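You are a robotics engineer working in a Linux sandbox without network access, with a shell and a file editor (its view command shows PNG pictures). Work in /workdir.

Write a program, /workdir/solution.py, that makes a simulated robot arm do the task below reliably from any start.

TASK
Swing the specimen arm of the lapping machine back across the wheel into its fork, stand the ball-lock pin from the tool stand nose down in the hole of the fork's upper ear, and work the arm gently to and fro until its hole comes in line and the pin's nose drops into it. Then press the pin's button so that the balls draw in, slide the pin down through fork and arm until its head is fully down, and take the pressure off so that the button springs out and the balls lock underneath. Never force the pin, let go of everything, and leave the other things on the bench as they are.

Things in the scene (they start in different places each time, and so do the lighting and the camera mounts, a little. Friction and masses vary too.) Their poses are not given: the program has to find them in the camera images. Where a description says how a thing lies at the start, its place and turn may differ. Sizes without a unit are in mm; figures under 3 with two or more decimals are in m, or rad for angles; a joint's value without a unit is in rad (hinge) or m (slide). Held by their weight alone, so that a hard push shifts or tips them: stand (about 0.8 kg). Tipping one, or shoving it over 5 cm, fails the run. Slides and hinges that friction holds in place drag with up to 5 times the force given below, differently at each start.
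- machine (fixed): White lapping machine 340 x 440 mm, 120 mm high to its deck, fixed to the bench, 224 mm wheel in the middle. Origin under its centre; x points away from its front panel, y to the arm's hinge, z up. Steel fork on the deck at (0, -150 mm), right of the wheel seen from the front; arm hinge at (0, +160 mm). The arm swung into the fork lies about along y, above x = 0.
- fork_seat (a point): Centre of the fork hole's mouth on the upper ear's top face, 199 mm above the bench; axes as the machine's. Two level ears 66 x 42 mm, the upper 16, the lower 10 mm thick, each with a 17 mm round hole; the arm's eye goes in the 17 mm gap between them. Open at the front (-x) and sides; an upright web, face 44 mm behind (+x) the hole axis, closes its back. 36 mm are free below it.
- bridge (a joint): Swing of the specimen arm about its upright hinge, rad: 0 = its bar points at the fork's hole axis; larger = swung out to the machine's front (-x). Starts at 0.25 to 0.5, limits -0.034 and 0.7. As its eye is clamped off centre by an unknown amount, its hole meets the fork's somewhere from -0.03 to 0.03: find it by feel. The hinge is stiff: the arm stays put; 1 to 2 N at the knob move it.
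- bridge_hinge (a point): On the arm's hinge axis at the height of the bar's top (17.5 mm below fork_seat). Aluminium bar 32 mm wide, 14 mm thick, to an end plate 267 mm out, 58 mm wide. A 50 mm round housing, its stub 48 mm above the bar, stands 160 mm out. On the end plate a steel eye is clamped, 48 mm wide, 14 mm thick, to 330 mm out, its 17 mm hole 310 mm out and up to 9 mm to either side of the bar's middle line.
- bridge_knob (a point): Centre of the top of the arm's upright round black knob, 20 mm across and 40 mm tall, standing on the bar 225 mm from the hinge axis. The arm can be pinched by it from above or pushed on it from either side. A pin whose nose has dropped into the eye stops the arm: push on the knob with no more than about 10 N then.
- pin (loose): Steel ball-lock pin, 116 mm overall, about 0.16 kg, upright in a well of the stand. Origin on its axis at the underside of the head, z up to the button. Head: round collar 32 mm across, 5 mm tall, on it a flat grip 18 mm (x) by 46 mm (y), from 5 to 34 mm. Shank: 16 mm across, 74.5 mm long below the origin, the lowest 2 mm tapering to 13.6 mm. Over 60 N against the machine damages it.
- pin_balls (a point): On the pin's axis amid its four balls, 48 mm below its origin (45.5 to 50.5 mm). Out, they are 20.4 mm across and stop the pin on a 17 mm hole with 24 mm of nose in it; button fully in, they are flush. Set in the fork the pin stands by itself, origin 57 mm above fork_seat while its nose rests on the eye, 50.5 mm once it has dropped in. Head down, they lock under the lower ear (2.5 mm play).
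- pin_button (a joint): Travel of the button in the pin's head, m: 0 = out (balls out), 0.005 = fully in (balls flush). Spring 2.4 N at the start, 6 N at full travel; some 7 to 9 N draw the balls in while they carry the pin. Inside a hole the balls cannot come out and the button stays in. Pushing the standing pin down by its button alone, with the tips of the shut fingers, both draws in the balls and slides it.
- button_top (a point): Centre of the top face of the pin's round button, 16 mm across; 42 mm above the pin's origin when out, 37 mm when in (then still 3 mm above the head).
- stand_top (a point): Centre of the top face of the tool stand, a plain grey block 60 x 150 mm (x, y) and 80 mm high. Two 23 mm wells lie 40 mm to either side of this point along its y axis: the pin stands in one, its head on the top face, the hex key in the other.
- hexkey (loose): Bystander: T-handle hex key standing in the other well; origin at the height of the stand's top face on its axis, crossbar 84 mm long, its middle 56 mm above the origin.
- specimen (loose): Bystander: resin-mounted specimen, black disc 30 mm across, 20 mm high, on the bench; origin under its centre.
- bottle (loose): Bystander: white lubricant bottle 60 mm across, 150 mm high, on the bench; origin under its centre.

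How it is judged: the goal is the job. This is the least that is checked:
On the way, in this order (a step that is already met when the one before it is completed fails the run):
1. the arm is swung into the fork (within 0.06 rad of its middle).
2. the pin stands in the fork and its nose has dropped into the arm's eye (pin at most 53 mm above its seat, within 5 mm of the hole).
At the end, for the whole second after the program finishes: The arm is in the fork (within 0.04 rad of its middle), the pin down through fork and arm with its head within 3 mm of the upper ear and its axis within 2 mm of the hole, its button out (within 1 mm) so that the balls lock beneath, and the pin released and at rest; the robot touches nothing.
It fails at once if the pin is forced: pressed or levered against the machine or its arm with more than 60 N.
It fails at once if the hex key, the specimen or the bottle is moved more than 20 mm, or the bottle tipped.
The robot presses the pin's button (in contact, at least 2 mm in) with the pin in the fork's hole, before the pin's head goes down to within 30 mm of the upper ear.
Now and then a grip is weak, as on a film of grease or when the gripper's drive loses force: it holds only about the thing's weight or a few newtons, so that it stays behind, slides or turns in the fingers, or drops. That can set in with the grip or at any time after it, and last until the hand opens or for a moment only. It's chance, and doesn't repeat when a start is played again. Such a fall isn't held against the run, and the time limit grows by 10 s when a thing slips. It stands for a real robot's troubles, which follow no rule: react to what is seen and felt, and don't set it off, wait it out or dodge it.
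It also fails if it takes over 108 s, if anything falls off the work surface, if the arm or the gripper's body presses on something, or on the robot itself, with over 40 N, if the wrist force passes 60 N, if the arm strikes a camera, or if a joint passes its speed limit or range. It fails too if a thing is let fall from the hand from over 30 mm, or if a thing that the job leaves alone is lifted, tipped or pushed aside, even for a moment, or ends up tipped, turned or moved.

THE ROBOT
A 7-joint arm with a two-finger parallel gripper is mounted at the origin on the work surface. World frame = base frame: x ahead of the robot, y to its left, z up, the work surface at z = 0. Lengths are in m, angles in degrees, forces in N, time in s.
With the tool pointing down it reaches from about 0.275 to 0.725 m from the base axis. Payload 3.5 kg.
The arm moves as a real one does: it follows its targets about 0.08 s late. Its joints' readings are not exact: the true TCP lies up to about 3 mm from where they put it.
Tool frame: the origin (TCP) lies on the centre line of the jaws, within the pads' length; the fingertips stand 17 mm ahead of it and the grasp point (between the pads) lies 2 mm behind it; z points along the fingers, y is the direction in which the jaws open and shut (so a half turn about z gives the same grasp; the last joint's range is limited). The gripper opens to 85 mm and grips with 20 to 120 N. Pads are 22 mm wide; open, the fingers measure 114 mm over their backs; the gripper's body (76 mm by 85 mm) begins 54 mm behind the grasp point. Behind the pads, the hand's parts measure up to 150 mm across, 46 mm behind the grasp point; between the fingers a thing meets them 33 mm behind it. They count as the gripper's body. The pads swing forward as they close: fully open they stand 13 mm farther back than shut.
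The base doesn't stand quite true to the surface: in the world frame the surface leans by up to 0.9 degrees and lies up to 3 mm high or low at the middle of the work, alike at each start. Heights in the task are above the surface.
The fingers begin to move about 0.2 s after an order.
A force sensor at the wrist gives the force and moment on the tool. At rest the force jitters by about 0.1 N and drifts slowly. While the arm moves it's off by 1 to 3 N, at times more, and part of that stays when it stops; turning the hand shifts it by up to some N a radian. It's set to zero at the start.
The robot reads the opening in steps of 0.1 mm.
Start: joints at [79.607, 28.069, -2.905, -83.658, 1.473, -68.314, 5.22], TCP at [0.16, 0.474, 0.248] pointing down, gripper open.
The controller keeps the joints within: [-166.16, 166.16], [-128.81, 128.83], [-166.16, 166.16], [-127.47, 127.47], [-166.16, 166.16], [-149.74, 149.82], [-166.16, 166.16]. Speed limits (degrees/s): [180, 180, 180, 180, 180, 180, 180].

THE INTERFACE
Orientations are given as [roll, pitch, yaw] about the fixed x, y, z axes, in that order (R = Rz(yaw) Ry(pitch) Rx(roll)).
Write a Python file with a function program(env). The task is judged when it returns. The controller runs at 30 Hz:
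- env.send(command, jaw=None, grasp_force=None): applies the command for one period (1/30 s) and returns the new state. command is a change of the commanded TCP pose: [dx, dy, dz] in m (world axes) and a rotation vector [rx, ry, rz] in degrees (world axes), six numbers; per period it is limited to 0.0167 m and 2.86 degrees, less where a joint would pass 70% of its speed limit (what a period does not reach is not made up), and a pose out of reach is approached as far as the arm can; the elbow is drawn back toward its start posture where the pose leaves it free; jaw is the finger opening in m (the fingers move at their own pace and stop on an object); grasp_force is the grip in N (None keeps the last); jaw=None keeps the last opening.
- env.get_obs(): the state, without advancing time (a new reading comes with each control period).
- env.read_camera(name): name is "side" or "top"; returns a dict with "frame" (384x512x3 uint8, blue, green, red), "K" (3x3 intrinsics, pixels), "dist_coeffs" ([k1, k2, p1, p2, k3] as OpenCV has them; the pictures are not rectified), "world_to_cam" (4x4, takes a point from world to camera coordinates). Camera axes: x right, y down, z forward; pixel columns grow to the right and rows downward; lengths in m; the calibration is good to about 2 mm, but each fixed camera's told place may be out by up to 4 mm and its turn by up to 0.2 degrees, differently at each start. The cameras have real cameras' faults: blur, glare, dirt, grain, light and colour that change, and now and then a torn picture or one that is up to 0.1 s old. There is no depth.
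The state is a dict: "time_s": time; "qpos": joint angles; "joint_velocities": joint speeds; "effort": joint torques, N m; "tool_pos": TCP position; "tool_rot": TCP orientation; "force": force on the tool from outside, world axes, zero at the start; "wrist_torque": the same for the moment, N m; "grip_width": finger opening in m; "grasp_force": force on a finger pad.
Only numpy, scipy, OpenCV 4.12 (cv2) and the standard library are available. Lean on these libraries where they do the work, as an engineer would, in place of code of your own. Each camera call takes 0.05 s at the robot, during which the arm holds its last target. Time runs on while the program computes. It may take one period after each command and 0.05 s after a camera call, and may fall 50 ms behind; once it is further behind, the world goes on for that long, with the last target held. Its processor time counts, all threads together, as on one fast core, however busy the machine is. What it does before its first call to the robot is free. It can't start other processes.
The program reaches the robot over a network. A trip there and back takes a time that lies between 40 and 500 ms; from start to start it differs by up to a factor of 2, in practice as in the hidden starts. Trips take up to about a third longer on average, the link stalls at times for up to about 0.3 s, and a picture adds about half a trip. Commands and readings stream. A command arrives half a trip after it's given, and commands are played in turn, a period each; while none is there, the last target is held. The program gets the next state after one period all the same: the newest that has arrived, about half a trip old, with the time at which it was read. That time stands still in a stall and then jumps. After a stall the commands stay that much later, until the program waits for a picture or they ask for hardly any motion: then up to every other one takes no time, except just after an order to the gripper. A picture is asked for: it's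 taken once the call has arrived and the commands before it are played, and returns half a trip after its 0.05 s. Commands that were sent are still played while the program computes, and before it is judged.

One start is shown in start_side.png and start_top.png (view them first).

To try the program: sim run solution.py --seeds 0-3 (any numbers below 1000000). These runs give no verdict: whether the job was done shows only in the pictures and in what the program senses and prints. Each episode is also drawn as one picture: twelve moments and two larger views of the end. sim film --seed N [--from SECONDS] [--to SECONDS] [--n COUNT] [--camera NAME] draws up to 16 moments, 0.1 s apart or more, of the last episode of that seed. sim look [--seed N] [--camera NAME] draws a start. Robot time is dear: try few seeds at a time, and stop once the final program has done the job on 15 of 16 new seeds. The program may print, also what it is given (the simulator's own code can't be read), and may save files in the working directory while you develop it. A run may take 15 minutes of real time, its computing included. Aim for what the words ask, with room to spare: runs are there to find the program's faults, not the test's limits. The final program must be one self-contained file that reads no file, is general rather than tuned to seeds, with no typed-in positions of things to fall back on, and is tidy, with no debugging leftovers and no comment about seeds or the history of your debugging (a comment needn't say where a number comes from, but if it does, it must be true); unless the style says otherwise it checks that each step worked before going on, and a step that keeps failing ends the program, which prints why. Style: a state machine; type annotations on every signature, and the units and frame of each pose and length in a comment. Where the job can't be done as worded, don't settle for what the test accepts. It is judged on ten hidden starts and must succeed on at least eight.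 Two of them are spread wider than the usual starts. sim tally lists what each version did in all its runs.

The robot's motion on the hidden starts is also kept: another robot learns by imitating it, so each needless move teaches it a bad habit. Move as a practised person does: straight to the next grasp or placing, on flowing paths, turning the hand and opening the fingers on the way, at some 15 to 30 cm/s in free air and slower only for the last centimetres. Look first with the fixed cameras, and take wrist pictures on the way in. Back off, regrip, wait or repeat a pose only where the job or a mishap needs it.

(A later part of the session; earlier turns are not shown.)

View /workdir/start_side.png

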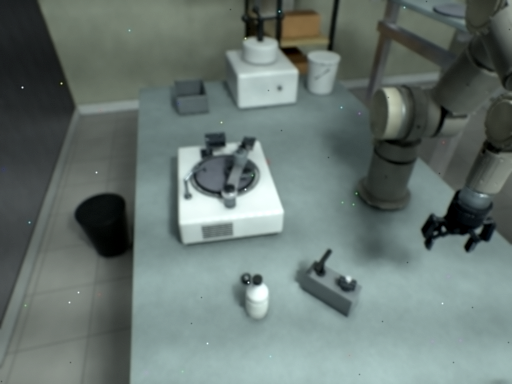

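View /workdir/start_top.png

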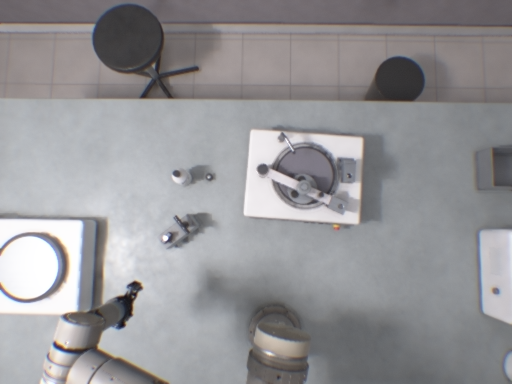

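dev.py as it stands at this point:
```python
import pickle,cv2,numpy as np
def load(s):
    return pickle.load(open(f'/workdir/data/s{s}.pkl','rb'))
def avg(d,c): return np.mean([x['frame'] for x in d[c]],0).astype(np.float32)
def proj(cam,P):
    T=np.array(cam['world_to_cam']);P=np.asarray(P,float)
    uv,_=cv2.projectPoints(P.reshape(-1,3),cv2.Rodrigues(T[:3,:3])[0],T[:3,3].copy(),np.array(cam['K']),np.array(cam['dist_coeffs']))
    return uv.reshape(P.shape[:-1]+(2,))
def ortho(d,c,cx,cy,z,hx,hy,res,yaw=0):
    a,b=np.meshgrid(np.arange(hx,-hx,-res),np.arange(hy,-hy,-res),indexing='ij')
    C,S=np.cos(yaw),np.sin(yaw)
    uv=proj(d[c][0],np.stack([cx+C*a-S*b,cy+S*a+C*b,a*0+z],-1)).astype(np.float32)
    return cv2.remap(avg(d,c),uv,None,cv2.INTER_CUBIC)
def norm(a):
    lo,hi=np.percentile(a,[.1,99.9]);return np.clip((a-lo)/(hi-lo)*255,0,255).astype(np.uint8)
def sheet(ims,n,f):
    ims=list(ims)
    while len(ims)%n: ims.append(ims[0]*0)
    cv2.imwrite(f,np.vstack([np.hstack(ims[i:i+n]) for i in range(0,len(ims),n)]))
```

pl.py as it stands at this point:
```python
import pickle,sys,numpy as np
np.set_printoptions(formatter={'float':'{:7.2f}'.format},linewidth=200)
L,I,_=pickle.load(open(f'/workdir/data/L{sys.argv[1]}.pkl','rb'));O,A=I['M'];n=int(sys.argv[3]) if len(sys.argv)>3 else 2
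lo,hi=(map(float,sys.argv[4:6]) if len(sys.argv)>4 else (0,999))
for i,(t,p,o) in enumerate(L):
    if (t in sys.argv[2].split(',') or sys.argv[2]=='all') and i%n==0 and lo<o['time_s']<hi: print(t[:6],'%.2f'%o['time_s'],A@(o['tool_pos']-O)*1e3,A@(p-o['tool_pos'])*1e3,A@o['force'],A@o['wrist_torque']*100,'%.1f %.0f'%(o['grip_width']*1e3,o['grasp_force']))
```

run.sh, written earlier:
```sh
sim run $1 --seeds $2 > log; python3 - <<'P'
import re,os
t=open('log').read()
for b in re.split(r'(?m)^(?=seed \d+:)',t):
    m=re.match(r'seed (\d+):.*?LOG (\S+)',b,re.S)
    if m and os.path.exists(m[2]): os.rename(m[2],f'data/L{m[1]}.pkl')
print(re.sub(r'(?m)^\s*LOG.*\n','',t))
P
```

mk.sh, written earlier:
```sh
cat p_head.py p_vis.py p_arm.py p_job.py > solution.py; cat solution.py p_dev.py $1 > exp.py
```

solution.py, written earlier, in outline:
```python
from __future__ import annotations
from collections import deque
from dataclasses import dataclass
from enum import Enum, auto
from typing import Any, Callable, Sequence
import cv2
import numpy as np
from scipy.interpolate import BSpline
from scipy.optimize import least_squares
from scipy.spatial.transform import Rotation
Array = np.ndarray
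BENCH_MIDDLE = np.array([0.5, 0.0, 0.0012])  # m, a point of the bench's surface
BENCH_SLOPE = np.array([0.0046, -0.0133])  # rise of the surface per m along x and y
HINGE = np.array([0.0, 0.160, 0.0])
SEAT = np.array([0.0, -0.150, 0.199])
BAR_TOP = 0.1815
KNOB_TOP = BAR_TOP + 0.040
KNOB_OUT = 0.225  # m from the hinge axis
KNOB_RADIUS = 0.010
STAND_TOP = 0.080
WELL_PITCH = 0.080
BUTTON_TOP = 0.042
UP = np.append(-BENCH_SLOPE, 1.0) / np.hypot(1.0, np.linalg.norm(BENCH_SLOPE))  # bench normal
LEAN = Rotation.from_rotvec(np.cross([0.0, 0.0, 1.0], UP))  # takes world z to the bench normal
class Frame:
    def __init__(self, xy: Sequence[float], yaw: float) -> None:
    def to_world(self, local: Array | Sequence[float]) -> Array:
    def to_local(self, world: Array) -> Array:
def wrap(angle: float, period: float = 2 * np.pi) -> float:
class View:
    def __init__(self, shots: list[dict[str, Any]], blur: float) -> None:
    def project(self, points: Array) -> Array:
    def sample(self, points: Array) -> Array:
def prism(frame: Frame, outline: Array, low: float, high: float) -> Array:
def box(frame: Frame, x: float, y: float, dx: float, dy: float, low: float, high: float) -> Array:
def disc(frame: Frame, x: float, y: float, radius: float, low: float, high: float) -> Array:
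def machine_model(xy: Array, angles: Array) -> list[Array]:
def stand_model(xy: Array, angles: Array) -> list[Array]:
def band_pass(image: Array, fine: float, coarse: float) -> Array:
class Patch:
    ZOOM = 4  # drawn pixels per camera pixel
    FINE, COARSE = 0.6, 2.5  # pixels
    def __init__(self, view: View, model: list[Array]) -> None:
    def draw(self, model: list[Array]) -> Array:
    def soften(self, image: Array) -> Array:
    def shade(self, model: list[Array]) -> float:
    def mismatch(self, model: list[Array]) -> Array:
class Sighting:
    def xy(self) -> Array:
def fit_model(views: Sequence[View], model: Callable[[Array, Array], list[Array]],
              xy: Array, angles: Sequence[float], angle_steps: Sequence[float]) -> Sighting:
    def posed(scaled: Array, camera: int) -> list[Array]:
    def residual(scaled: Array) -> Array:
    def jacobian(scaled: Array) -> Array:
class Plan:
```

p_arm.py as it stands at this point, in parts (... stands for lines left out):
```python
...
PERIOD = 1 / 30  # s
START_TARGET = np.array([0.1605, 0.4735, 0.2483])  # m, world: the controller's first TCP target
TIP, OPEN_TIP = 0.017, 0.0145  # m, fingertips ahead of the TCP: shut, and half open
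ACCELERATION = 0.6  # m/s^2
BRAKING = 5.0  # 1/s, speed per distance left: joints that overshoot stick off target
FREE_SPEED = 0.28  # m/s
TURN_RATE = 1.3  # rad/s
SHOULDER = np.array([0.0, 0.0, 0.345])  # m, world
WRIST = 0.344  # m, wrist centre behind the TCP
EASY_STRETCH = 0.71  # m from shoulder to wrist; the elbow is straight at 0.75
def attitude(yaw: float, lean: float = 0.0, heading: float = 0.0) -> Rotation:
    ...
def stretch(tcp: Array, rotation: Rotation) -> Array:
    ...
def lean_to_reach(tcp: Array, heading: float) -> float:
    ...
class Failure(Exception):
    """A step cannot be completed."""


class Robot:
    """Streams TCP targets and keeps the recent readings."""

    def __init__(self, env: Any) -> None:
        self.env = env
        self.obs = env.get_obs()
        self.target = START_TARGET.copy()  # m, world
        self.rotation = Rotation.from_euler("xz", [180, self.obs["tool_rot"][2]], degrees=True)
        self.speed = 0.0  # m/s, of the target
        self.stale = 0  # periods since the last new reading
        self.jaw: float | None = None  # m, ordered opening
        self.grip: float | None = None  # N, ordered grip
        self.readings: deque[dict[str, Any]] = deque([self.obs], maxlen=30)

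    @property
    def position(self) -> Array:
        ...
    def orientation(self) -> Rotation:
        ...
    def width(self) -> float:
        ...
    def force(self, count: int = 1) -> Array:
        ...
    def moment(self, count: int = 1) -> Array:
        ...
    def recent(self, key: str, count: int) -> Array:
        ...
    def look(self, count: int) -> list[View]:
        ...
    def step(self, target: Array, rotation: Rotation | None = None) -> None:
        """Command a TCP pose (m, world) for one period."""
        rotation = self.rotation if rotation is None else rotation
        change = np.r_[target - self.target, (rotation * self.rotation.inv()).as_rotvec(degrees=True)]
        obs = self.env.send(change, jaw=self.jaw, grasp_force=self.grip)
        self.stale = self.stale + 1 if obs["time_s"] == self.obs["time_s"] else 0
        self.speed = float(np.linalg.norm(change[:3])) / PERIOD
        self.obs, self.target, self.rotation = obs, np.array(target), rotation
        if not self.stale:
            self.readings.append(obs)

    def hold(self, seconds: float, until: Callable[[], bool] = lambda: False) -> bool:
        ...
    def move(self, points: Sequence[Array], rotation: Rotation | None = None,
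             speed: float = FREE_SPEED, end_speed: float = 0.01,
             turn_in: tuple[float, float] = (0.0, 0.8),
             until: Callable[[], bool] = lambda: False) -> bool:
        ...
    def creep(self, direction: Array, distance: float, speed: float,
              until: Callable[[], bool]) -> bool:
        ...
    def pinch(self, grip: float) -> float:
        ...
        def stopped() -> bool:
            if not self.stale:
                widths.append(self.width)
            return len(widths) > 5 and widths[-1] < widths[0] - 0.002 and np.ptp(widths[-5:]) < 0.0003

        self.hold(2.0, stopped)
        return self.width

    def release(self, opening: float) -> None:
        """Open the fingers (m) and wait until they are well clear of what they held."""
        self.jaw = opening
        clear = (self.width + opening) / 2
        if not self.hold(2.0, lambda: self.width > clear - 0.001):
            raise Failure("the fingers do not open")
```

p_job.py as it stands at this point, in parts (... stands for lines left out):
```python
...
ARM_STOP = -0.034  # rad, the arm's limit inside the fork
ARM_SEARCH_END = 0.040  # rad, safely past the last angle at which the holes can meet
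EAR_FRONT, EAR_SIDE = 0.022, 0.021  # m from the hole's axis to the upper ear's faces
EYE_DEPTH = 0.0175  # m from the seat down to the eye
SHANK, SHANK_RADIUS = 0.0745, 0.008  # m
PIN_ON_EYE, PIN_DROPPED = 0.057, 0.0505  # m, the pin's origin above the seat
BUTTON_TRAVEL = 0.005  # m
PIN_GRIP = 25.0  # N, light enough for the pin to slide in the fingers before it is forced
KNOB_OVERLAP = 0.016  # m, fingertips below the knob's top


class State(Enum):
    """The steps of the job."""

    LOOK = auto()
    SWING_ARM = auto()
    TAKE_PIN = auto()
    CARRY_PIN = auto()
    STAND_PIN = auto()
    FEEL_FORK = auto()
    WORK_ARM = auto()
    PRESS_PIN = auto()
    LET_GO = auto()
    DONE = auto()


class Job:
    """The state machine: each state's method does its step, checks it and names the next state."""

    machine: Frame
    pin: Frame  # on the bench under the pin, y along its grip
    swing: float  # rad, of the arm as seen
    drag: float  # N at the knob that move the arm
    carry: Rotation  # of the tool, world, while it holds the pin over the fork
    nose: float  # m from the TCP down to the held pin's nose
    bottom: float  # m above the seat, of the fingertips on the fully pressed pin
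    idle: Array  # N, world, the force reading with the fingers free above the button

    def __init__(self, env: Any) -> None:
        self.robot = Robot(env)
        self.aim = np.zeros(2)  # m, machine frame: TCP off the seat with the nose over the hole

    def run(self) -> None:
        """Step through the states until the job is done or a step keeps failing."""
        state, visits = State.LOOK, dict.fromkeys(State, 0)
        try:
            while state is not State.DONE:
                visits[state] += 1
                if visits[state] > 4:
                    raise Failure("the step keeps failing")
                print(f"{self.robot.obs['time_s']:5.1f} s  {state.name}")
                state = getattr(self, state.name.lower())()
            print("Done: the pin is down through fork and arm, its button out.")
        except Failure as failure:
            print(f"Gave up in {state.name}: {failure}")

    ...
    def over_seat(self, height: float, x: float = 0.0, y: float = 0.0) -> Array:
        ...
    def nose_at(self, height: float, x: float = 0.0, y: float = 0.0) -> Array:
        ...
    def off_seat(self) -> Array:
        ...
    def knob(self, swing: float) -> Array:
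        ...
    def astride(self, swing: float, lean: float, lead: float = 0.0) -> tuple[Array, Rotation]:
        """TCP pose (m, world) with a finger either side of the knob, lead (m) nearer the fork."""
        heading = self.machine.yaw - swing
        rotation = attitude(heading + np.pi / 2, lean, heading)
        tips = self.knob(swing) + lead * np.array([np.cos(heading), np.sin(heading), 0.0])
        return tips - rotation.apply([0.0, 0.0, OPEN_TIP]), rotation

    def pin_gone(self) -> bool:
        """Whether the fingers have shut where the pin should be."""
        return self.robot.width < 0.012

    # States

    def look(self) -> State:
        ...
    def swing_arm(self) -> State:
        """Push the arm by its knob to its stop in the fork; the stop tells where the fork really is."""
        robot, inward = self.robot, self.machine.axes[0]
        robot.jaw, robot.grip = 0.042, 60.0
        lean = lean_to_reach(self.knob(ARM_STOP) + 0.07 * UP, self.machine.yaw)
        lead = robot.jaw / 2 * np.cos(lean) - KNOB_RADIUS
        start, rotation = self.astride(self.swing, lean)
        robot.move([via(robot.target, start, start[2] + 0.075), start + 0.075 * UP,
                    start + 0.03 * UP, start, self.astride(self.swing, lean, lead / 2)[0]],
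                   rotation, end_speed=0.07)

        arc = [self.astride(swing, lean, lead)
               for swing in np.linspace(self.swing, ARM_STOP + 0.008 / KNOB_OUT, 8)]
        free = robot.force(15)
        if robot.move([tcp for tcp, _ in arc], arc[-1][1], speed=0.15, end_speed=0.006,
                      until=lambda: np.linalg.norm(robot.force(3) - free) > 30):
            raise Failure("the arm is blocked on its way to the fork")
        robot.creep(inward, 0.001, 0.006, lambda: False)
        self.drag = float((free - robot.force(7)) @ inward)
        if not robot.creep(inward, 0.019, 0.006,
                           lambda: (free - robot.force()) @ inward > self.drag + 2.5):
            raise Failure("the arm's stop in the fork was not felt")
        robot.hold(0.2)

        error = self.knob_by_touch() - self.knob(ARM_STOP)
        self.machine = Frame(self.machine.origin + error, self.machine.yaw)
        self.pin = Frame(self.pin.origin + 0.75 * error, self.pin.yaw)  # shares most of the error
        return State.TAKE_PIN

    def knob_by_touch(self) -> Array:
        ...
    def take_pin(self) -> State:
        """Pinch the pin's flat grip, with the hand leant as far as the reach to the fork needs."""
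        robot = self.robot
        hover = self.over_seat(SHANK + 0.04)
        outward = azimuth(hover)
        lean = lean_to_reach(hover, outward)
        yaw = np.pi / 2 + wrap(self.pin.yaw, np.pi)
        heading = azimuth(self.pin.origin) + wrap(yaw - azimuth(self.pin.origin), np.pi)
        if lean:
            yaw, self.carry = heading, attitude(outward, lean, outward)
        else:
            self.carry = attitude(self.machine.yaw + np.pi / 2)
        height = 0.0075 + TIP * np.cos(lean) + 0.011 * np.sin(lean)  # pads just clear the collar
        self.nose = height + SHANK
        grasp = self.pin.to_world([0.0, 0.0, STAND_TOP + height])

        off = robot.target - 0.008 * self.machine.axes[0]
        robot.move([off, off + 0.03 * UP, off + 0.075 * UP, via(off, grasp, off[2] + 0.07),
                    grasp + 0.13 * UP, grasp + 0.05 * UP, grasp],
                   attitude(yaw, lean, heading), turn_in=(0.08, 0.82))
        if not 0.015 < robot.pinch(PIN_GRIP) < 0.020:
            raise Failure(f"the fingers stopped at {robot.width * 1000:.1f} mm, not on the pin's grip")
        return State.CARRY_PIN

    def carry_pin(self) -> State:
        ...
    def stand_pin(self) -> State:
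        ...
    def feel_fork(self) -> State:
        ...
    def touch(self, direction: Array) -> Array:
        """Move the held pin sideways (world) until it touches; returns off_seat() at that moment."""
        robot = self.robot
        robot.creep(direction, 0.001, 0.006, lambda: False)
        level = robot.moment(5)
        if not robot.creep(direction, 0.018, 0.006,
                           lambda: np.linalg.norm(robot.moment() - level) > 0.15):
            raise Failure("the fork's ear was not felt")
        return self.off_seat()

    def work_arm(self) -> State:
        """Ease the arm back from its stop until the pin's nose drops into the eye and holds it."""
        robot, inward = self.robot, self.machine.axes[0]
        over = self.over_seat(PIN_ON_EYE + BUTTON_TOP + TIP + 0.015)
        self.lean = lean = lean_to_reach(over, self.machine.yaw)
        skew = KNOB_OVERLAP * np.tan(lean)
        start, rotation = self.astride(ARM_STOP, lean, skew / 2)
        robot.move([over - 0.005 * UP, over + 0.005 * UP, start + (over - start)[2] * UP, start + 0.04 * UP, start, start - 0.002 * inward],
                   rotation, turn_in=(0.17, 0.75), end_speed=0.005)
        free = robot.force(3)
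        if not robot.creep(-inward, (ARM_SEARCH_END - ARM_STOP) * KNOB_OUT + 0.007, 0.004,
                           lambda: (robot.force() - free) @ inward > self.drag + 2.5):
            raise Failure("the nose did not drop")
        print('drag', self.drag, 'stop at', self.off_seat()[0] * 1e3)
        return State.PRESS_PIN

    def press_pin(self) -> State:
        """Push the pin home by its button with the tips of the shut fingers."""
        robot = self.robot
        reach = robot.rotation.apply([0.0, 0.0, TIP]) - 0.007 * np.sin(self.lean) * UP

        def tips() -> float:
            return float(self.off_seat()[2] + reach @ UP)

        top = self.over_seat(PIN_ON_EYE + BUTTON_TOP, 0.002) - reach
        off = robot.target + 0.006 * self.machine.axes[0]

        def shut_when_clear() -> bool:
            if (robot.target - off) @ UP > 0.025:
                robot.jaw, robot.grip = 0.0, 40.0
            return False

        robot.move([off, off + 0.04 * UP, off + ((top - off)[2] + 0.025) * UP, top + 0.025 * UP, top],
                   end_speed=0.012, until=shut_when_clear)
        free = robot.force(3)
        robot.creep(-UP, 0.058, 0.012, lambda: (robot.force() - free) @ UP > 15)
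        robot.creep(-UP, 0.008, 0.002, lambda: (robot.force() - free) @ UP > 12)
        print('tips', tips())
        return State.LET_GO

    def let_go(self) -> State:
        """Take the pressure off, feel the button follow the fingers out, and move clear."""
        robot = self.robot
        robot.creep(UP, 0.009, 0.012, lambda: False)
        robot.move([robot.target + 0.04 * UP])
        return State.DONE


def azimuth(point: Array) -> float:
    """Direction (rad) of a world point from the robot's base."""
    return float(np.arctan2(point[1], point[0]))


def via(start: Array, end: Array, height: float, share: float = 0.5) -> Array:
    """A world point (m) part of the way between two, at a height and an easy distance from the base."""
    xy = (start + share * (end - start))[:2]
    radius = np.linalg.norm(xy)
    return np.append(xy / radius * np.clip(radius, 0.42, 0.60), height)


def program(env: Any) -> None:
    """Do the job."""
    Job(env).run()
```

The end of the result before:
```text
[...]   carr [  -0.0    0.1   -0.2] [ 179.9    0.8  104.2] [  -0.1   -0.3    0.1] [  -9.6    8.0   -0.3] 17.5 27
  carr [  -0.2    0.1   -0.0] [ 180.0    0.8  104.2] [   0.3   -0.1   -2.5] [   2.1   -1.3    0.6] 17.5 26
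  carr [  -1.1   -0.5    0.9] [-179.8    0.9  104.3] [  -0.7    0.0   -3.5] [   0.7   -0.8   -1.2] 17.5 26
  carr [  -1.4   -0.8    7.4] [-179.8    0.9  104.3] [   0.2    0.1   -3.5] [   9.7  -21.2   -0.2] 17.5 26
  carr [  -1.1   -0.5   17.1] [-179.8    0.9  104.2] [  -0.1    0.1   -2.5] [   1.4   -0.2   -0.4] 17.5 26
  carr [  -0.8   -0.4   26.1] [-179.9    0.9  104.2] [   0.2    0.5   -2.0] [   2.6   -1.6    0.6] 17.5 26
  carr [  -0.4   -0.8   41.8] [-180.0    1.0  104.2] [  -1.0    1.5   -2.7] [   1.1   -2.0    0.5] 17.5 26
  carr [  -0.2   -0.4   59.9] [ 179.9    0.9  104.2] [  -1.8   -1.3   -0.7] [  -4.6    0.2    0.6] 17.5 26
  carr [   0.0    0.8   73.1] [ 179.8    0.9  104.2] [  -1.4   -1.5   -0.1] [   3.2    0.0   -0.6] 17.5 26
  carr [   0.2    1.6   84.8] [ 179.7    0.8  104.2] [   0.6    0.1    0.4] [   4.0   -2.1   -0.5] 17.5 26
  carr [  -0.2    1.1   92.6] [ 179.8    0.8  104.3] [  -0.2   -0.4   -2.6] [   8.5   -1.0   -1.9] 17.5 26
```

```bash
cd /workdir; cat > ed.py <<'E'
class F:
    def __init__(s,f): s.f=f;s.s=open(f).read()
    def rep(s,a,b):
        assert a in s.s,a; s.s=s.s.replace(a,b);open(s.f,'w').write(s.s)
    def cut(s,a,b,new):
        i=s.s.index(a);j=s.s.index(b,i) if b else len(s.s);s.s=s.s[:i]+new+s.s[j:];open(s.f,'w').write(s.s)
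E
python3 - <<'E'
from ed import F
f=F('p_arm.py')
f.rep('''        self.jaw: float''','''        self.backlog = 0.0  # periods by which stalls of the link have put the commands behind
        self.jaw: float''')
f.rep("maxlen=30","maxlen=90")
f.rep('''        self.obs, self.target,''','''        self.backlog = max(self.backlog - 0.5 * (self.speed == 0), self.stale * (self.stale > 1))
        self.obs, self.target,''')
f.cut("    def creep","    def release",'''    def nudge(self, velocity: Array) -> bool:
        """One period at a velocity (m/s, world); or, while the link lags, at rest (False)."""
        prompt = self.backlog < 1
        self.step(self.target + prompt * velocity * PERIOD)
        return prompt

    def creep(self, direction: Array, distance: float, speed: float,
              until: Callable[[], bool] = lambda: False) -> bool:
        """Feel along a direction (world) for a distance (m) or until a condition holds (True)."""
        while distance > 0:
            distance -= self.nudge(speed * direction) * speed * PERIOD
            if until():
                return True
        return False

    def anchor(self) -> None:
        """At rest in free air, take up any commanded motion that the controller has cut short."""
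        self.hold(0.6)
        if np.linalg.norm(self.position - self.target) > 0.003:
            self.target, self.rotation = self.position, self.orientation

    def pinch(self, size: float, grip: float) -> bool:
        """Close gently on a thing with a force (N); True if they stop at about its size (m)."""
        self.grip = grip
        for self.jaw in np.linspace(size + 0.010, size - 0.002, 10):
            self.step(self.target)
        self.jaw = 0.0
        self.hold(2.0, lambda: self.width < size + 0.003 and np.ptp(self.recent("grip_width", 4)) < 0.0003)
        return abs(self.width - size) < 0.003

''')
f=F('p_job.py')
f.cut("    bottom: float","    def run",'''
    def __init__(self, env: Any) -> None:
        self.robot = Robot(env)
        self.aim = np.zeros(2)  # m, machine frame: TCP off the seat with the nose over the hole
        self.outward = True  # whether the arm is next to be worked out of the fork or into it

''')
f.rep("robot.creep(inward, 0.001, 0.006, lambda: False)","robot.creep(inward, 0.001, 0.006)")
f.rep("robot.creep(direction, 0.001, 0.006, lambda: False)","robot.creep(direction, 0.001, 0.006)")
f.cut("        off = robot.target - 0.008","    def touch",'''        self.aim[:] = 0.0

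        robot.jaw = 0.042
        points = [grasp + 0.05 * UP, grasp]
        if np.linalg.norm((robot.target - grasp)[:2]) > 0.08:
            off = robot.target - 0.008 * self.machine.axes[0]
            clear = self.over_seat(0.09)[2]
            points = [off, off + 0.03 * UP, np.append(off[:2], clear), via(off, grasp, clear),
                      grasp + 0.13 * UP, *points]
        robot.move(points, attitude(yaw, lean, heading), turn_in=(0.08, 0.82))
        return State.CARRY_PIN if robot.pinch(GRIP_THICKNESS, PIN_GRIP) else State.SEEK_PIN

    def carry_pin(self) -> State:
        """Draw the pin from its well and bring its nose to just above the fork's hole."""
        robot = self.robot
        grasp, over = robot.target, self.nose_at(0.05)
        robot.move([grasp + 0.008 * UP], speed=0.03, end_speed=0.03)
        if not robot.move([grasp + 0.07 * UP, grasp + 0.10 * UP, via(grasp, over, over[2] - 0.01, 0.1),
                           via(grasp, over, over[2] + 0.015), over, self.nose_at(0.025),
                           self.nose_at(0.012)], self.carry, end_speed=0.04, turn_in=(0.14, 0.85),
                          until=self.pin_gone):
            return State.STAND_PIN
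        stayed = np.linalg.norm(robot.position - grasp) < 0.075
        print("The pin stayed behind." if stayed else "The pin slipped out of the fingers.")
        robot.brake()
        return State.TAKE_PIN if stayed else State.SEEK_PIN

    def seek_pin(self) -> State:
        raise Failure("the pin is lost")

    def stand_pin(self) -> State:
        """Lower the nose into the hole, yielding sideways, until it is at the eye; let go."""
        robot = self.robot
        free = robot.force(9)
        if not robot.move([self.nose_at(0.0015)], speed=0.04, end_speed=0.003,
                          until=lambda: (robot.force(3) - free) @ UP > 7):
            free = robot.force(7)
        blocked = 0
        while (robot.target - self.nose_at(0.0005 - EYE_DEPTH)) @ UP > 0 and not self.pin_gone():
            height = self.off_seat()[2] - self.nose
            push = (robot.force(2) - free) @ self.machine.axes.T
            blocked += push[2] > 3.5
            if blocked > (45 if height < -0.0007 else 1):
                break
            give = 0.0007 * np.clip(push[:2] - np.clip(push[:2], -0.6, 0.6), -4, 4)
            sink = np.interp(height, (-0.003, -0.0008), (0.016, 0.003)) * np.interp(push[2], (2, 6), (1, 0))
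            robot.nudge(np.append(give, -sink) @ self.machine.axes)
        else:
            height = -EYE_DEPTH
        if height > -0.005:
            print(f"The nose met the fork {height * 1000:.1f} mm above the seat.")
            self.nose += height
            return State.FEEL_FORK
        robot.release(CAGE)
        return State.WORK_ARM

    def feel_fork(self) -> State:
        """The nose missed the hole: touch the upper ear's side and front with it to find the hole."""
        robot = self.robot
        low, clear = -0.007, 0.038
        robot.move([self.nose_at(0.012), self.nose_at(0.012, 0, clear + 0.003),
                    self.nose_at(low, 0, clear + 0.003), self.nose_at(low, 0, clear - 0.001)], end_speed=0.006)
        self.aim[1] = self.touch(-self.machine.axes[1])[1] - EAR_SIDE - SHANK_RADIUS
        robot.move([self.nose_at(low, -0.003, clear), self.nose_at(low, -clear - 0.004, clear),
                    self.nose_at(low, -clear - 0.004, 0), self.nose_at(low, -clear, 0)], end_speed=0.006)
        self.aim[0] = self.touch(self.machine.axes[0])[0] + EAR_FRONT + SHANK_RADIUS
        robot.move([self.nose_at(low, -clear), self.nose_at(0.016, -clear), self.nose_at(0.018),
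                    self.nose_at(0.008)], end_speed=0.03)
        return State.STAND_PIN

''')
f.cut("    def work_arm","def azimuth",'''    def work_arm(self) -> State:
        """Ease the arm to and fro until the pin's nose drops into the eye and stops it."""
        robot, inward, lean = self.robot, self.machine.axes[0], self.press_lean()
        skew = KNOB_OVERLAP * np.tan(lean)
        leads = {True: KNOB_RADIUS + skew - CAGE / 2 / np.cos(lean),  # at which a pad meets the knob
                 False: CAGE / 2 * np.cos(lean) - KNOB_RADIUS}
        middle, rotation = self.astride(self.swing, lean, skew / 2)
        near, _ = self.astride(self.swing, lean, 0.6 * leads[self.outward] + 0.2 * skew)
        over = self.over_seat(PIN_ON_EYE + BUTTON_TOP + TIP + 0.02)
        rise = (over - robot.target) @ UP * UP
        robot.jaw, robot.grip = CAGE, 60.0
        robot.move([robot.target + 0.5 * rise, robot.target + rise, middle + (over - middle) @ UP * UP,
                    middle + 0.04 * UP, middle, near], rotation, turn_in=(0.17, 0.75), end_speed=0.004)
        free = robot.force(7)
        for _ in range(3):
            way = -inward if self.outward else inward
            end, _ = self.astride(ARM_SEARCH_END if self.outward else ARM_STOP, lean, leads[self.outward])
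            held = robot.creep(way, (end - robot.target) @ way + 0.003, 0.003,
                               lambda: (free - robot.force()) @ way > self.drag + 1.8)
            at_zero, _ = self.astride(0.0, lean, leads[self.outward])
            self.swing = float((at_zero - robot.position) @ inward) / KNOB_OUT
            if held:
                print(f"The arm is held at {self.swing:.3f} rad.")
                robot.creep(-way, 0.0055, 0.06)
                return State.PRESS_PIN
            self.outward = not self.outward
        raise Failure("the pin's nose does not drop into the eye")

    def press_pin(self) -> State:
        """Push the pin home by its button with the tips of the shut fingers."""
        robot = self.robot
        top = self.over_seat(PIN_ON_EYE + BUTTON_TOP + 0.001, 0.002 if self.outward else -0.002)
        top -= robot.rotation.apply([0.0, 0.0, TIP])
        start = robot.target

        def shut_when_clear() -> bool:
            if (robot.target - start) @ UP > 0.025:
                robot.jaw = 0.0
            return False

        robot.move([start + 0.04 * UP, start + ((top - start) @ UP + 0.025) * UP, top + 0.025 * UP, top],
                   end_speed=0.009, until=shut_when_clear)
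        free, felt = robot.force(5), False
        for _ in range(round(15 / PERIOD)):
            height, load = self.tip_height(robot.position), (robot.force(2) - free) @ UP
            felt |= load > 2.2
            if load > 2.2 and height > PIN_DROPPED + BUTTON_TOP + 0.003:
                print("The button stands high: the nose is still on the eye.")
                self.outward |= self.swing < ARM_STOP + 0.004
                return State.WORK_ARM
            if load > 7 and height < BUTTON_TOP - BUTTON_TRAVEL + 0.0015:
                return State.LET_GO
            if load > 25 or height < BUTTON_TOP - BUTTON_TRAVEL - 0.0015:
                break
            # Slowly until the nose is in the lower ear, and again as the head comes down.
            sink = np.interp(self.tip_height(robot.target), (0.038, 0.044, 0.072, 0.076),
                             (0.003, 0.025, 0.025, 0.009))
            robot.nudge(-UP * min(sink, np.interp(load, (6, 10), (0.025, 0.002))))
        robot.move([top])
        raise Failure("the pin does not slide home" if felt else "the pin is not in the fork")

    def let_go(self) -> State:
        """Take the pressure off, feel the button follow the fingers out, and move clear."""
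        robot = self.robot
        bottom = robot.position
        robot.creep(UP, 0.008, 0.015)
        robot.move([robot.target + 0.04 * UP])
        rise = (robot.recent("tool_pos", 45) - bottom) @ UP
        load = (robot.recent("force", 45) - robot.force(5)) @ UP
        if not np.any((rise > 0.0025) & (rise < BUTTON_TRAVEL + 0.001) & (load > 1.5)):
            raise Failure("the pin is down but its button did not spring out")
        return State.DONE


''')
f.rep('''    def pin_gone''','''    def press_lean(self) -> float:
        """The lean (rad) with which the fingers reach over the standing pin."""
        return lean_to_reach(self.over_seat(PIN_ON_EYE + BUTTON_TOP + TIP + 0.015), self.machine.yaw)

    def tip_height(self, tcp: Array) -> float:
        """Height above the seat (m) of the shut fingers' lowest edge, for a TCP (m, world)."""
        down = -self.robot.rotation.apply([0.0, 0.0, 1.0]) @ UP
        return float((tcp - self.over_seat(0.0)) @ UP - TIP * down - 0.004 * np.sqrt(abs(1 - down ** 2)))

    def pin_gone''')
f.rep("    FEEL_FORK = auto()\n","    FEEL_FORK = auto()\n    SEEK_PIN = auto()\n")
f.rep("PIN_GRIP =","GRIP_THICKNESS, GRIP_WIDTH = 0.018, 0.046  # m, of the pin's head\nCAGE = 0.034  # m, finger opening round the knob while the arm is worked\nPIN_GRIP =")
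f.rep("        return State.TAKE_PIN\n\n    def knob_by","        self.swing = ARM_STOP\n        return State.TAKE_PIN\n\n    def knob_by")
f=F('p_arm.py')
f.rep("        self.speed = 0.0  # m/s, of the target\n","        self.speed = 0.0  # m/s, of the target\n        self.stride = np.zeros(3)  # m, world, the target's last step\n")
f.rep("        self.speed = float(np.linalg.norm(change[:3])) / PERIOD","        self.stride, self.speed = change[:3], float(np.linalg.norm(change[:3])) / PERIOD")
f.rep("    def nudge",'''    def brake(self) -> None:
        """Bring a move that was cut short smoothly to rest."""
        for stride in np.linspace(self.stride, 0.0, 7)[1:]:
            self.step(self.target + stride)

    def nudge''')
E
cat > sm.py <<'E'
import re,pickle,numpy as np
for b in re.split(r'(?m)^(?=seed \d+:)',open('log').read()):
    m=re.match(r'seed (\d+):',b)
    if not m: print(b,end='');continue
    ls=[l.strip() for l in b.splitlines() if not re.search('LOG|printed:|drawn|^\\d+ run',l)]
    t=' | '.join(ls);t=re.sub(r'peaks \(.*?\): ','',t);t=re.sub(r' s  ',' ',t);t=t.replace(' of it while the program computed','').replace(': the pin is down through fork and arm, its button out.','');print(t)
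    if 'LOG' in b:
        L=pickle.load(open(f'data/L{m[1]}.pkl','rb'))[0];o=[]
        for k in dict.fromkeys(l[0] for l in L):
            F=np.array([l[2]['force'] for l in L if l[0]==k]);o.append('%s %.0f/%.0f'%(k[:5],np.hypot(F[:,0],F[:,1]).max(),abs(F[:,2]).max()))
        g=[l[2]['grasp_force'] for l in L if l[0]=='carry_pin'];print('     xy/z N:',', '.join(o),' min grip',round(min(g or [0])))
E
sed -i '$a python3 sm.py' run.sh; sed -i '/^print(re.sub/d' run.sh; bash mk.sh; time bash run.sh exp.py 0-2,4-8,11,12; sim tally | tail -2
```

```text
seed 0: ran (44.05 s, 1.55 s) | {'wrist_N': 16.7, 'joint_speed': 0.38} | 0.0 LOOK | 0.0 SWING_ARM | corr [-0.  -4.6  0.1] | 10.3 TAKE_PIN | 14.8 CARRY_PIN | 18.7 STAND_PIN | 22.4 WORK_ARM | The arm is held at 0.033 rad. | 33.9 PRESS_PIN | 41.2 LET_GO | Done
     xy/z N: swing 13/5, take_ 17/9, carry 4/5, stand 3/11, work_ 8/5, press 10/9, let_g 5/14  min grip 11
seed 1: ran (38.65 s, 1.74 s) | {'wrist_N': 13.37, 'joint_speed': 0.4} | 0.0 LOOK | 0.0 SWING_ARM | corr [ 3.8 -8.5  0.1] | 10.4 TAKE_PIN | 14.4 CARRY_PIN | 18.0 STAND_PIN | 21.5 WORK_ARM | The arm is held at 0.004 rad. | 29.1 PRESS_PIN | 35.9 LET_GO | Done
     xy/z N: swing 10/5, take_ 12/8, carry 4/5, stand 3/2, work_ 8/2, press 9/7, let_g 3/11  min grip 27
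seed 2: ran (42.89 s, 1.82 s) | {'wrist_N': 16.9, 'joint_speed': 0.38} | 0.0 LOOK | 0.0 SWING_ARM | corr [-3.3 -4.6  0. ] | 9.7 TAKE_PIN | 14.7 CARRY_PIN | 19.2 STAND_PIN | 22.9 WORK_ARM | The arm is held at 0.022 rad. | 32.7 PRESS_PIN | 40.2 LET_GO | Done
     xy/z N: swing 11/4, take_ 15/11, carry 4/5, stand 3/4, work_ 8/3, press 11/9, let_g 2/12  min grip 27
seed 4: ran (38.66 s, 1.92 s) | {'wrist_N': 18.91, 'joint_speed': 0.33} | 0.0 LOOK | 0.0 SWING_ARM | corr [ 3.2 -2.5  0. ] | 10.4 TAKE_PIN | 14.9 CARRY_PIN | 18.7 STAND_PIN | 22.4 WORK_ARM | The arm is held at -0.001 rad. | 28.6 PRESS_PIN | 36.0 LET_GO | Done
     xy/z N: swing 10/8, take_ 15/12, carry 5/5, stand 3/3, work_ 8/4, press 9/8, let_g 3/13  min grip 27
seed 5: ran (48.56 s, 1.62 s) | {'wrist_N': 16.21, 'joint_speed': 0.38} | 0.0 LOOK | 0.0 SWING_ARM | corr [ 1.  -1.7  0. ] | 10.3 TAKE_PIN | 14.5 CARRY_PIN | 18.5 STAND_PIN | The nose met the fork -0.3 mm above the seat. | 20.2 FEEL_FORK | aim [-0.2 -2.4] | 27.0 STAND_PIN | 30.8 WORK_ARM | The arm is held at 0.001 rad. | 38.5 PRESS_PIN | 45.7 LET_GO | Done
     xy/z N: swing 12/5, take_ 15/8, carry 4/5, stand 3/5, feel_ 4/8, work_ 8/4, press 10/10, let_g 5/16  min grip 27
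seed 6: ran (40.68 s, 1.39 s) | {'wrist_N': 14.29, 'joint_speed': 0.32} | 0.0 LOOK | 0.0 SWING_ARM | corr [ 2.5  2.2 -0. ] | 10.1 TAKE_PIN | 14.9 CARRY_PIN | 18.8 STAND_PIN | 23.2 WORK_ARM | The arm is held at 0.014 rad. | 30.6 PRESS_PIN | 38.0 LET_GO | Done
     xy/z N: swing 13/6, take_ 14/7, carry 4/5, stand 3/3, work_ 8/5, press 11/8, let_g 3/12  min grip 27
seed 7: ran (40.99 s, 1.72 s) | {'wrist_N': 15.07, 'joint_speed': 0.39} | 0.0 LOOK | 0.0 SWING_ARM | corr [-2.2 -0.7 -0. ] | 9.5 TAKE_PIN | 14.1 CARRY_PIN | 18.0 STAND_PIN | 21.7 WORK_ARM | The arm is held at 0.029 rad. | 31.0 PRESS_PIN | 38.1 LET_GO | Done
     xy/z N: swing 10/4, take_ 12/8, carry 5/5, stand 5/3, work_ 6/6, press 10/9, let_g 4/15  min grip 27
seed 8: ran (39.81 s, 1.78 s) | {'wrist_N': 14.25, 'joint_speed': 0.39} | 0.0 LOOK | 0.0 SWING_ARM | corr [ 3.5  3.  -0. ] | 10.4 TAKE_PIN | 14.8 CARRY_PIN | 18.5 STAND_PIN | 22.5 WORK_ARM | The arm is held at 0.005 rad. | 30.2 PRESS_PIN | 37.0 LET_GO | Done
     xy/z N: swing 12/7, take_ 13/7, carry 5/4, stand 3/3, work_ 9/4, press 12/7, let_g 4/12  min grip 27
seed 11: ran (42.08 s, 1.49 s) | {'wrist_N': 16.82, 'joint_speed': 0.38} | 0.0 LOOK | 0.0 SWING_ARM | corr [ 1.3  0.9 -0. ] | 10.0 TAKE_PIN | 14.5 CARRY_PIN | 18.4 STAND_PIN | 22.5 WORK_ARM | The arm is held at 0.035 rad. | 32.1 PRESS_PIN | 39.3 LET_GO | Done
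     xy/z N: swing 12/5, take_ 17/6, carry 4/4, stand 5/6, work_ 8/5, press 11/9, let_g 4/11  min grip 27
seed 12: ran (38.43 s, 1.77 s) | {'wrist_N': 14.25, 'joint_speed': 0.28} | 0.0 LOOK | 0.0 SWING_ARM | corr [ 0.6 -1.2  0. ] | 9.8 TAKE_PIN | 14.6 CARRY_PIN | 18.9 STAND_PIN | 22.2 WORK_ARM | The arm is held at -0.010 rad. | 27.6 PRESS_PIN | 35.6 LET_GO | Done
     xy/z N: swing 10/5, take_ 13/9, carry 4/5, stand 3/3, work_ 6/3, press 7/8, let_g 3/12  min grip 27
version 7, exp.py: 10 runs, on seeds 0-2,4-8,11-12; peak wrist force 19 N, highest fall 4 mm, largest shift of a thing to be left alone 2 mm
The program as it stands hasn't run.

real	3m8.778s
user	0m0.604s
sys	0m0.046s
```

```bash
cd /workdir; cat > cal.py <<'E'
import os,sys,glob
os.environ['OPENBLAS_NUM_THREADS']='1'
from dev import *
import solution as V
from multiprocessing import Pool
np.set_printoptions(precision=1,suppress=True,linewidth=200)
def f(n):
    cv2.setNumThreads(1);L,I,C=pickle.load(open(n,'rb'))
    vs=[V.View([c for k,c in C[:6] if k==n],b) for n,b in(('top',.75),('side',1.25))];m=V.find_machine(vs);t=I['S'][1][1][:2]
    return np.r_[t-m.top_xy,t-m.side_xy]*1e3
N=sorted(glob.glob('data/L*.pkl'));E=np.array(Pool(4).map(f,N))
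if len(N)<20:
  for n,e in zip(N,E):print(n,e)
print(len(N),E.mean(0),E.std(0))
for w in (0,.25,.4,.5,.6,.75):e=E[:,:2]*(1-w)+E[:,2:]*w;print(w,e.mean(0),e.std(0),abs(e).max(0))
E
python3 cal.py; python3 pl.py 0 all 3 14.2 19.5; python3 pl.py 8 all 2 29 31
```

```text
data/L0.pkl [-1.6 -4.5  1.9 -4.9]
data/L1.pkl [  6.3 -10.5   0.8  -2.3]
data/L10.pkl [  1.4  -7.4   1.4 -11.8]
data/L11.pkl [ 4.3  0.1 -2.4  3. ]
data/L12.pkl [ 1.9 -3.5 -1.1  5.7]
data/L13.pkl [-6.5 -7.2  0.8  1.3]
data/L14.pkl [ 2.7 -5.9 -1.5 -1.6]
data/L2.pkl [-3.  -3.8 -3.6 -7.1]
data/L23.pkl [ 0.5 -2.1 -1.4 -0.8]
data/L3.pkl [-1.1  1.9 -0.4  2.2]
data/L4.pkl [ 3.6 -3.2  2.7 -0.3]
data/L5.pkl [ 2.4 -1.2 -0.6 -3.3]
data/L6.pkl [ 3.2  3.1  1.7 -0.4]
data/L7.pkl [-1.8 -0.7 -2.7 -0.8]
data/L8.pkl [3.1 2.4 3.9 5.1]
data/L9.pkl [ -4.1  -4.9  -4.5 -11. ]
16 [ 0.7 -3.  -0.3 -1.7] [3.3 3.7 2.3 4.9]
0 [ 0.7 -3. ] [3.3 3.7] [ 6.5 10.5]
0.25 [ 0.4 -2.6] [2.8 3.5] [4.9 8.5]
0.4 [ 0.3 -2.5] [2.5 3.6] [4.3 9.1]
0.5 [ 0.2 -2.3] [2.3 3.7] [4.3 9.6]
0.6 [ 0.1 -2.2] [2.2 3.9] [ 4.3 10. ]
0.75 [-0.1 -2. ] [2.2 4.2] [ 4.4 10.7]
take_p 14.23 [-191.86  428.32  106.60] [  -0.32   -0.20   -1.04] [  -0.21    0.11    0.17] [  -8.93    2.99   -1.04] 42.0 0
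take_p 14.35 [-192.04  428.24  105.93] [  -0.14   -0.13   -0.37] [   0.15    0.06    0.25] [  -8.40    3.71    0.54] 42.0 0
take_p 14.41 [-192.01  428.25  106.01] [  -0.17   -0.13   -0.45] [   0.24   -0.04    0.23] [  -8.90    2.63    0.77] 39.6 0
take_p 14.55 [-192.09  428.23  105.98] [  -0.08   -0.12   -0.42] [   0.12   -0.09    0.31] [  -9.93    4.69    1.48] 22.8 0
take_p 14.64 [-192.24  428.16  105.71] [   0.07   -0.05   -0.16] [  -0.52   -0.06   -0.01] [  -5.99   11.10    1.93] 18.9 0
take_p 14.72 [-192.24  428.23  105.71] [   0.07   -0.12   -0.15] [  -0.54    0.09    2.48] [  -2.11   17.17    1.21] 17.5 28
carry_ 14.85 [-192.24  428.23  105.71] [   0.07   -0.11    1.52] [  -0.61    0.45    2.73] [   4.48   19.93    0.37] 17.5 28
carry_ 14.93 [-192.24  428.22  105.69] [   0.06   -0.11    4.53] [  -0.31    0.53    3.03] [   7.23   13.76    2.18] 17.5 28
carry_ 15.04 [-192.29  428.09  105.39] [   0.11    0.02    7.84] [  -0.05    0.49    1.03] [   2.85    4.35    1.78] 17.9 12
carry_ 15.14 [-192.87  427.45  105.41] [   0.70    0.66   12.15] [  -0.28    0.68   -0.55] [  -2.61   -6.17   -0.54] 17.9 11
carry_ 15.22 [-193.61  426.51  107.11] [   1.43    1.60   21.45] [   0.00    0.39   -1.30] [ -10.10    8.48    2.12] 17.9 11
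carry_ 15.32 [-192.58  427.31  111.67] [   0.40    0.81   33.89] [  -0.52    0.27   -2.17] [ -12.41    5.75   -1.53] 17.4 33
carry_ 15.44 [-192.88  426.73  116.85] [   0.71    1.39   50.68] [   0.57   -0.12   -2.80] [ -16.29    7.32   -0.04] 17.4 33
carry_ 15.53 [-193.04  426.65  127.47] [   0.87    1.46   57.74] [  -0.15   -0.84   -3.16] [ -15.67    1.50    0.43] 17.4 33
carry_ 15.64 [-193.56  428.25  147.18] [   1.59   -1.19   50.47] [   2.25   -0.51   -2.80] [  -8.19    2.97   -0.12] 17.4 33
carry_ 15.74 [-193.30  428.90  169.67] [   2.34   -6.94   44.14] [   1.78    0.29    0.21] [ -14.55   12.83    0.54] 17.4 33
carry_ 15.84 [-192.56  429.46  186.14] [   3.30  -15.99   48.96] [   0.70    0.87   -1.73] [ -13.49    6.94    0.15] 17.4 33
carry_ 15.93 [-193.11  428.68  197.29] [   6.07  -26.35   63.03] [   0.37    0.87   -2.53] [  -4.51    4.58   -1.20] 17.4 33
carry_ 16.02 [-193.29  424.89  207.69] [   8.73  -34.56   77.41] [  -0.63   -0.27   -3.27] [  -9.82    8.01   -0.01] 17.4 33
carry_ 16.12 [-191.46  416.64  226.96] [  10.91  -41.49   78.92] [   1.39    0.73   -1.84] [  -8.06    8.58    0.25] 17.4 33
carry_ 16.25 [-187.72  402.21  260.94] [  13.23  -46.85   62.39] [   1.47   -1.70   -1.87] [ -14.40    3.74   -1.02] 17.4 33
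carry_ 16.33 [-185.94  393.49  282.50] [  19.16  -61.37   54.33] [   1.37    0.63   -1.46] [  -6.18    8.51   -0.92] 17.4 33
carry_ 16.40 [-183.84  385.09  297.87] [  25.71  -77.80   48.52] [  -1.95   -0.87    0.00] [  -3.97    7.96    1.09] 17.4 33
carry_ 16.53 [-176.72  360.74  322.42] [  27.81  -79.08   30.40] [  -0.78    2.27   -0.35] [  -4.22    7.99   -0.72] 17.4 33
carry_ 16.64 [-168.24  335.56  337.86] [  28.91  -79.90   18.94] [   0.85    0.64   -0.69] [  -8.33    8.37   -0.44] 17.4 33
carry_ 16.74 [-159.50  310.50  347.84] [  29.87  -81.00   11.35] [   0.33    1.31   -1.41] [  -7.85    8.43    0.01] 17.4 33
carry_ 16.85 [-149.53  282.62  354.84] [  29.51  -79.36    6.12] [   1.77   -0.99   -0.68] [  -8.36    7.64   -0.62] 17.4 33
carry_ 16.95 [-139.96  256.56  358.73] [  29.42  -79.62    3.45] [   1.17   -1.69   -2.04] [ -10.65    8.04   -2.17] 17.4 33
carry_ 17.04 [-131.14  232.58  360.80] [  29.97  -82.01    2.11] [   1.78   -1.98   -0.26] [  -7.66    7.27   -1.94] 17.4 33
carry_ 17.15 [-120.79  204.14  364.12] [  28.89  -79.99   -0.95] [   0.28    1.33    0.83] [  -7.62    9.29   -0.83] 17.4 33
carry_ 17.25 [-111.20  177.87  365.78] [  28.47  -80.17   -2.78] [   1.33   -1.18   -0.66] [  -7.96    9.17   -0.91] 17.4 33
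carry_ 17.32 [-104.20  158.21  366.20] [  30.55  -87.00   -3.78] [  -0.32    0.02   -1.64] [  -6.80   10.02   -1.98] 17.4 33
carry_ 17.45 [ -92.54  125.31  366.43] [  27.89  -80.60   -4.96] [   0.61   -1.13   -3.85] [  -6.09   12.61   -2.72] 17.4 33
carry_ 17.52 [ -85.60  105.54  366.29] [  29.85  -87.34   -6.12] [   1.23    1.95   -4.73] [  -3.65   11.30   -1.79] 17.4 33
carry_ 17.63 [ -75.68   76.97  365.65] [  28.75  -85.30   -7.12] [   1.49    1.40   -3.08] [  -5.22    8.45   -1.09] 17.4 33
carry_ 17.73 [ -66.71   50.73  364.59] [  28.56  -85.57   -7.98] [  -0.24   -0.43   -1.88] [   0.03    9.43   -3.27] 17.4 33
carry_ 17.84 [ -57.20   21.33  363.34] [  27.83  -82.67   -8.93] [   2.05   -0.75   -1.15] [  -5.75    9.41   -2.20] 17.4 33
carry_ 17.93 [ -49.01   -2.74  361.75] [  28.40  -85.05  -10.00] [   0.53    0.16   -0.50] [  -2.04    8.34   -1.92] 17.4 33
carry_ 18.02 [ -40.90  -26.94  359.92] [  28.54  -85.76  -11.38] [  -0.54   -1.87   -2.96] [  -1.99    9.36   -2.00] 17.4 33
carry_ 18.13 [ -31.32  -55.63  357.54] [  25.29  -76.15  -12.45] [  -0.71   -2.03   -2.42] [  -0.43    8.37   -1.01] 17.4 33
carry_ 18.22 [ -23.97  -77.71  355.44] [  22.17  -66.86  -14.14] [   0.21   -4.06   -1.98] [  -4.99   10.47   -3.19] 17.4 33
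carry_ 18.35 [ -12.79 -112.08  350.98] [  12.78  -37.86  -14.00] [   2.34   -2.05   -0.12] [ -10.69    8.63   -2.01] 17.4 33
carry_ 18.38 [ -11.01 -117.71  349.97] [  11.01  -32.29  -18.97] [   2.87   -1.35    0.31] [ -11.38    7.16   -3.16] 17.4 33
carry_ 18.52 [  -2.88 -142.07  343.75] [   2.88   -7.93  -23.52] [   1.37   -2.64   -1.67] [  -9.54    5.24   -2.58] 17.4 33
carry_ 18.59 [  -0.92 -148.10  340.68] [   0.92   -1.90  -27.68] [   1.35   -2.39   -1.10] [ -17.54   -2.96   -2.52] 17.4 33
stand_ 18.72 [   0.39 -149.31  336.92] [  -0.39   -0.69  -27.19] [   1.23   -1.48   -0.18] [  -4.79    9.62   -1.73] 17.4 33
stand_ 18.84 [   0.73 -149.31  324.88] [  -0.73   -0.69  -19.01] [   0.53   -0.67   -2.08] [  -7.34    7.93   -2.64] 17.4 33
stand_ 18.94 [  -0.50 -148.99  314.27] [   0.50   -1.01  -10.89] [   1.51   -0.78   -2.71] [  -0.82   10.88   -1.23] 17.4 33
stand_ 19.05 [  -0.45 -148.76  309.79] [   0.45   -1.24   -7.86] [   1.49   -1.73   -2.05] [  -1.75    9.69   -2.81] 17.4 33
stand_ 19.09 [  -0.01 -148.79  309.44] [   0.01   -1.21   -8.33] [   1.34   -1.87   -1.67] [  -0.48    7.23   -2.27] 17.4 33
stand_ 19.24 [   0.08 -149.13  304.50] [  -0.08   -0.87   -3.88] [   0.34   -1.43   -1.72] [  -1.21   11.01   -1.58] 17.4 33
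stand_ 19.33 [  -0.13 -149.32  302.31] [   0.13   -0.68   -1.75] [   0.82   -1.99   -2.57] [  -2.88   10.73   -1.80] 17.4 33
stand_ 19.43 [   0.02 -149.71  301.58] [  -0.02   -0.29   -1.22] [   1.27   -1.58   -2.07] [  -4.05    7.40   -2.13] 17.4 33
work_a 29.05 [  -5.90  -65.13  219.76] [  -1.58    0.09   -0.32] [   5.41   -1.93   -2.83] [ -31.97  -44.18  -12.47] 34.0 2
work_a 29.12 [  -6.06  -65.12  219.82] [  -1.63    0.09   -0.38] [   4.93   -1.46   -2.35] [ -28.19  -43.09   -9.48] 34.0 2
work_a 29.18 [  -6.13  -65.09  219.89] [  -1.76    0.05   -0.45] [   5.25   -1.43   -2.68] [ -31.65  -43.35  -10.98] 34.0 2
work_a 29.24 [  -6.25  -65.11  219.89] [  -1.83    0.07   -0.45] [   4.95   -1.68   -2.76] [ -28.24  -43.53  -12.21] 34.0 2
work_a 29.32 [  -6.38  -65.07  219.96] [  -1.91    0.04   -0.52] [   5.44   -1.41   -2.55] [ -28.05  -48.67  -10.26] 34.0 2
work_a 29.37 [  -6.81  -65.09  219.80] [  -1.68    0.05   -0.36] [   2.81   -1.23   -0.88] [ -22.67  -17.84   -7.88] 34.0 1
work_a 29.45 [  -7.09  -65.13  219.75] [  -1.59    0.09   -0.31] [   4.69   -1.48   -0.28] [ -23.95  -56.06   -9.96] 34.0 2
work_a 29.52 [  -7.13  -65.13  219.72] [  -1.75    0.09   -0.28] [   5.21   -1.59   -0.13] [ -25.43  -65.68  -10.41] 34.0 2
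work_a 29.57 [  -7.38  -65.13  219.67] [  -1.71    0.10   -0.22] [   4.93   -1.52    0.59] [ -28.09  -65.09  -11.15] 34.0 2
work_a 29.65 [  -7.61  -65.15  219.63] [  -1.68    0.12   -0.19] [   5.63   -2.05    1.24] [ -28.77  -77.42  -10.23] 34.0 3
work_a 29.72 [  -7.81  -65.17  219.59] [  -1.68    0.13   -0.15] [   5.36   -1.60    2.00] [ -28.90  -76.40  -10.55] 34.0 2
work_a 29.78 [  -8.02  -65.18  219.56] [  -1.67    0.14   -0.12] [   5.33   -1.64    2.23] [ -27.23  -82.00  -11.86] 34.0 3
work_a 29.83 [  -8.10  -65.18  219.56] [  -1.79    0.14   -0.11] [   5.89   -1.95    2.36] [ -30.11  -95.49  -10.26] 34.0 3
work_a 29.91 [  -8.16  -65.19  219.55] [  -1.92    0.15   -0.11] [   6.52   -1.97    2.52] [ -32.24 -105.28  -12.64] 34.0 3
work_a 29.98 [  -8.23  -65.18  219.56] [  -2.06    0.14   -0.11] [   7.04   -2.22    2.31] [ -34.59 -116.91  -14.12] 34.0 3
work_a 30.05 [  -8.28  -65.18  219.56] [  -2.21    0.15   -0.12] [   7.69   -2.27    2.41] [ -37.10 -128.71  -15.37] 34.0 4
work_a 30.12 [  -8.34  -65.18  219.56] [   1.85    0.14   -0.11] [   8.33   -2.29    2.44] [ -39.99 -142.33  -14.84] 34.0 4
press_ 30.19 [  -8.39  -65.18  219.55] [   3.91    0.15    2.55] [   9.00   -2.33    2.51] [ -40.66 -151.99  -15.98] 34.0 4
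press_ 30.25 [  -8.43  -65.18  219.55] [   3.95    0.14    9.89] [   9.64   -2.51    2.29] [ -43.48 -162.74  -16.63] 34.0 5
press_ 30.31 [  -8.48  -65.18  219.54] [   3.99    0.14   19.90] [   9.94   -2.53    2.47] [ -42.99 -173.42  -17.05] 34.0 5
press_ 30.37 [  -8.52  -65.18  219.54] [   4.03    0.14   32.57] [  10.63   -2.63    2.49] [ -44.66 -181.50  -17.98] 34.0 5
press_ 30.44 [  -8.53  -65.16  219.58] [   4.04    0.12   47.86] [  10.70   -2.63    1.46] [ -50.16 -175.43  -20.56] 34.0 5
press_ 30.50 [  -8.12  -65.19  219.67] [   3.63    0.15   65.35] [   3.73   -1.29    0.63] [ -21.12  -45.18   -6.90] 34.0 2
press_ 30.58 [  -7.59  -64.54  219.64] [   3.11   -0.50   81.12] [   1.52   -0.52   -2.52] [  -4.59   25.04   -0.10] 34.0 0
press_ 30.65 [  -7.07  -63.30  225.39] [   2.61   -3.23   88.19] [   2.16   -0.03   -1.16] [   2.08   23.75    2.96] 34.0 0
press_ 30.72 [  -6.79  -63.00  235.35] [   2.41   -7.25   87.91] [   2.32    0.34   -1.88] [   0.08   25.84    1.24] 34.0 0
press_ 30.78 [  -6.66  -63.41  248.79] [   2.40  -12.42   81.58] [   0.88    0.07   -1.63] [  -1.00   25.89    0.62] 34.0 0
press_ 30.86 [  -6.58  -63.47  266.61] [   2.47  -19.72   68.87] [  -0.46    1.61   -1.53] [  -0.48   27.42    0.31] 34.0 0
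press_ 30.92 [  -6.24  -63.51  282.29] [   2.34  -29.17   56.53] [   1.19    0.00    0.24] [  -1.24   25.81    1.30] 29.3 0
press_ 30.98 [  -5.44  -63.69  297.75] [   1.80  -41.10   42.54] [   0.22    0.91    0.41] [  -0.50   22.70    1.03] 20.7 0
```

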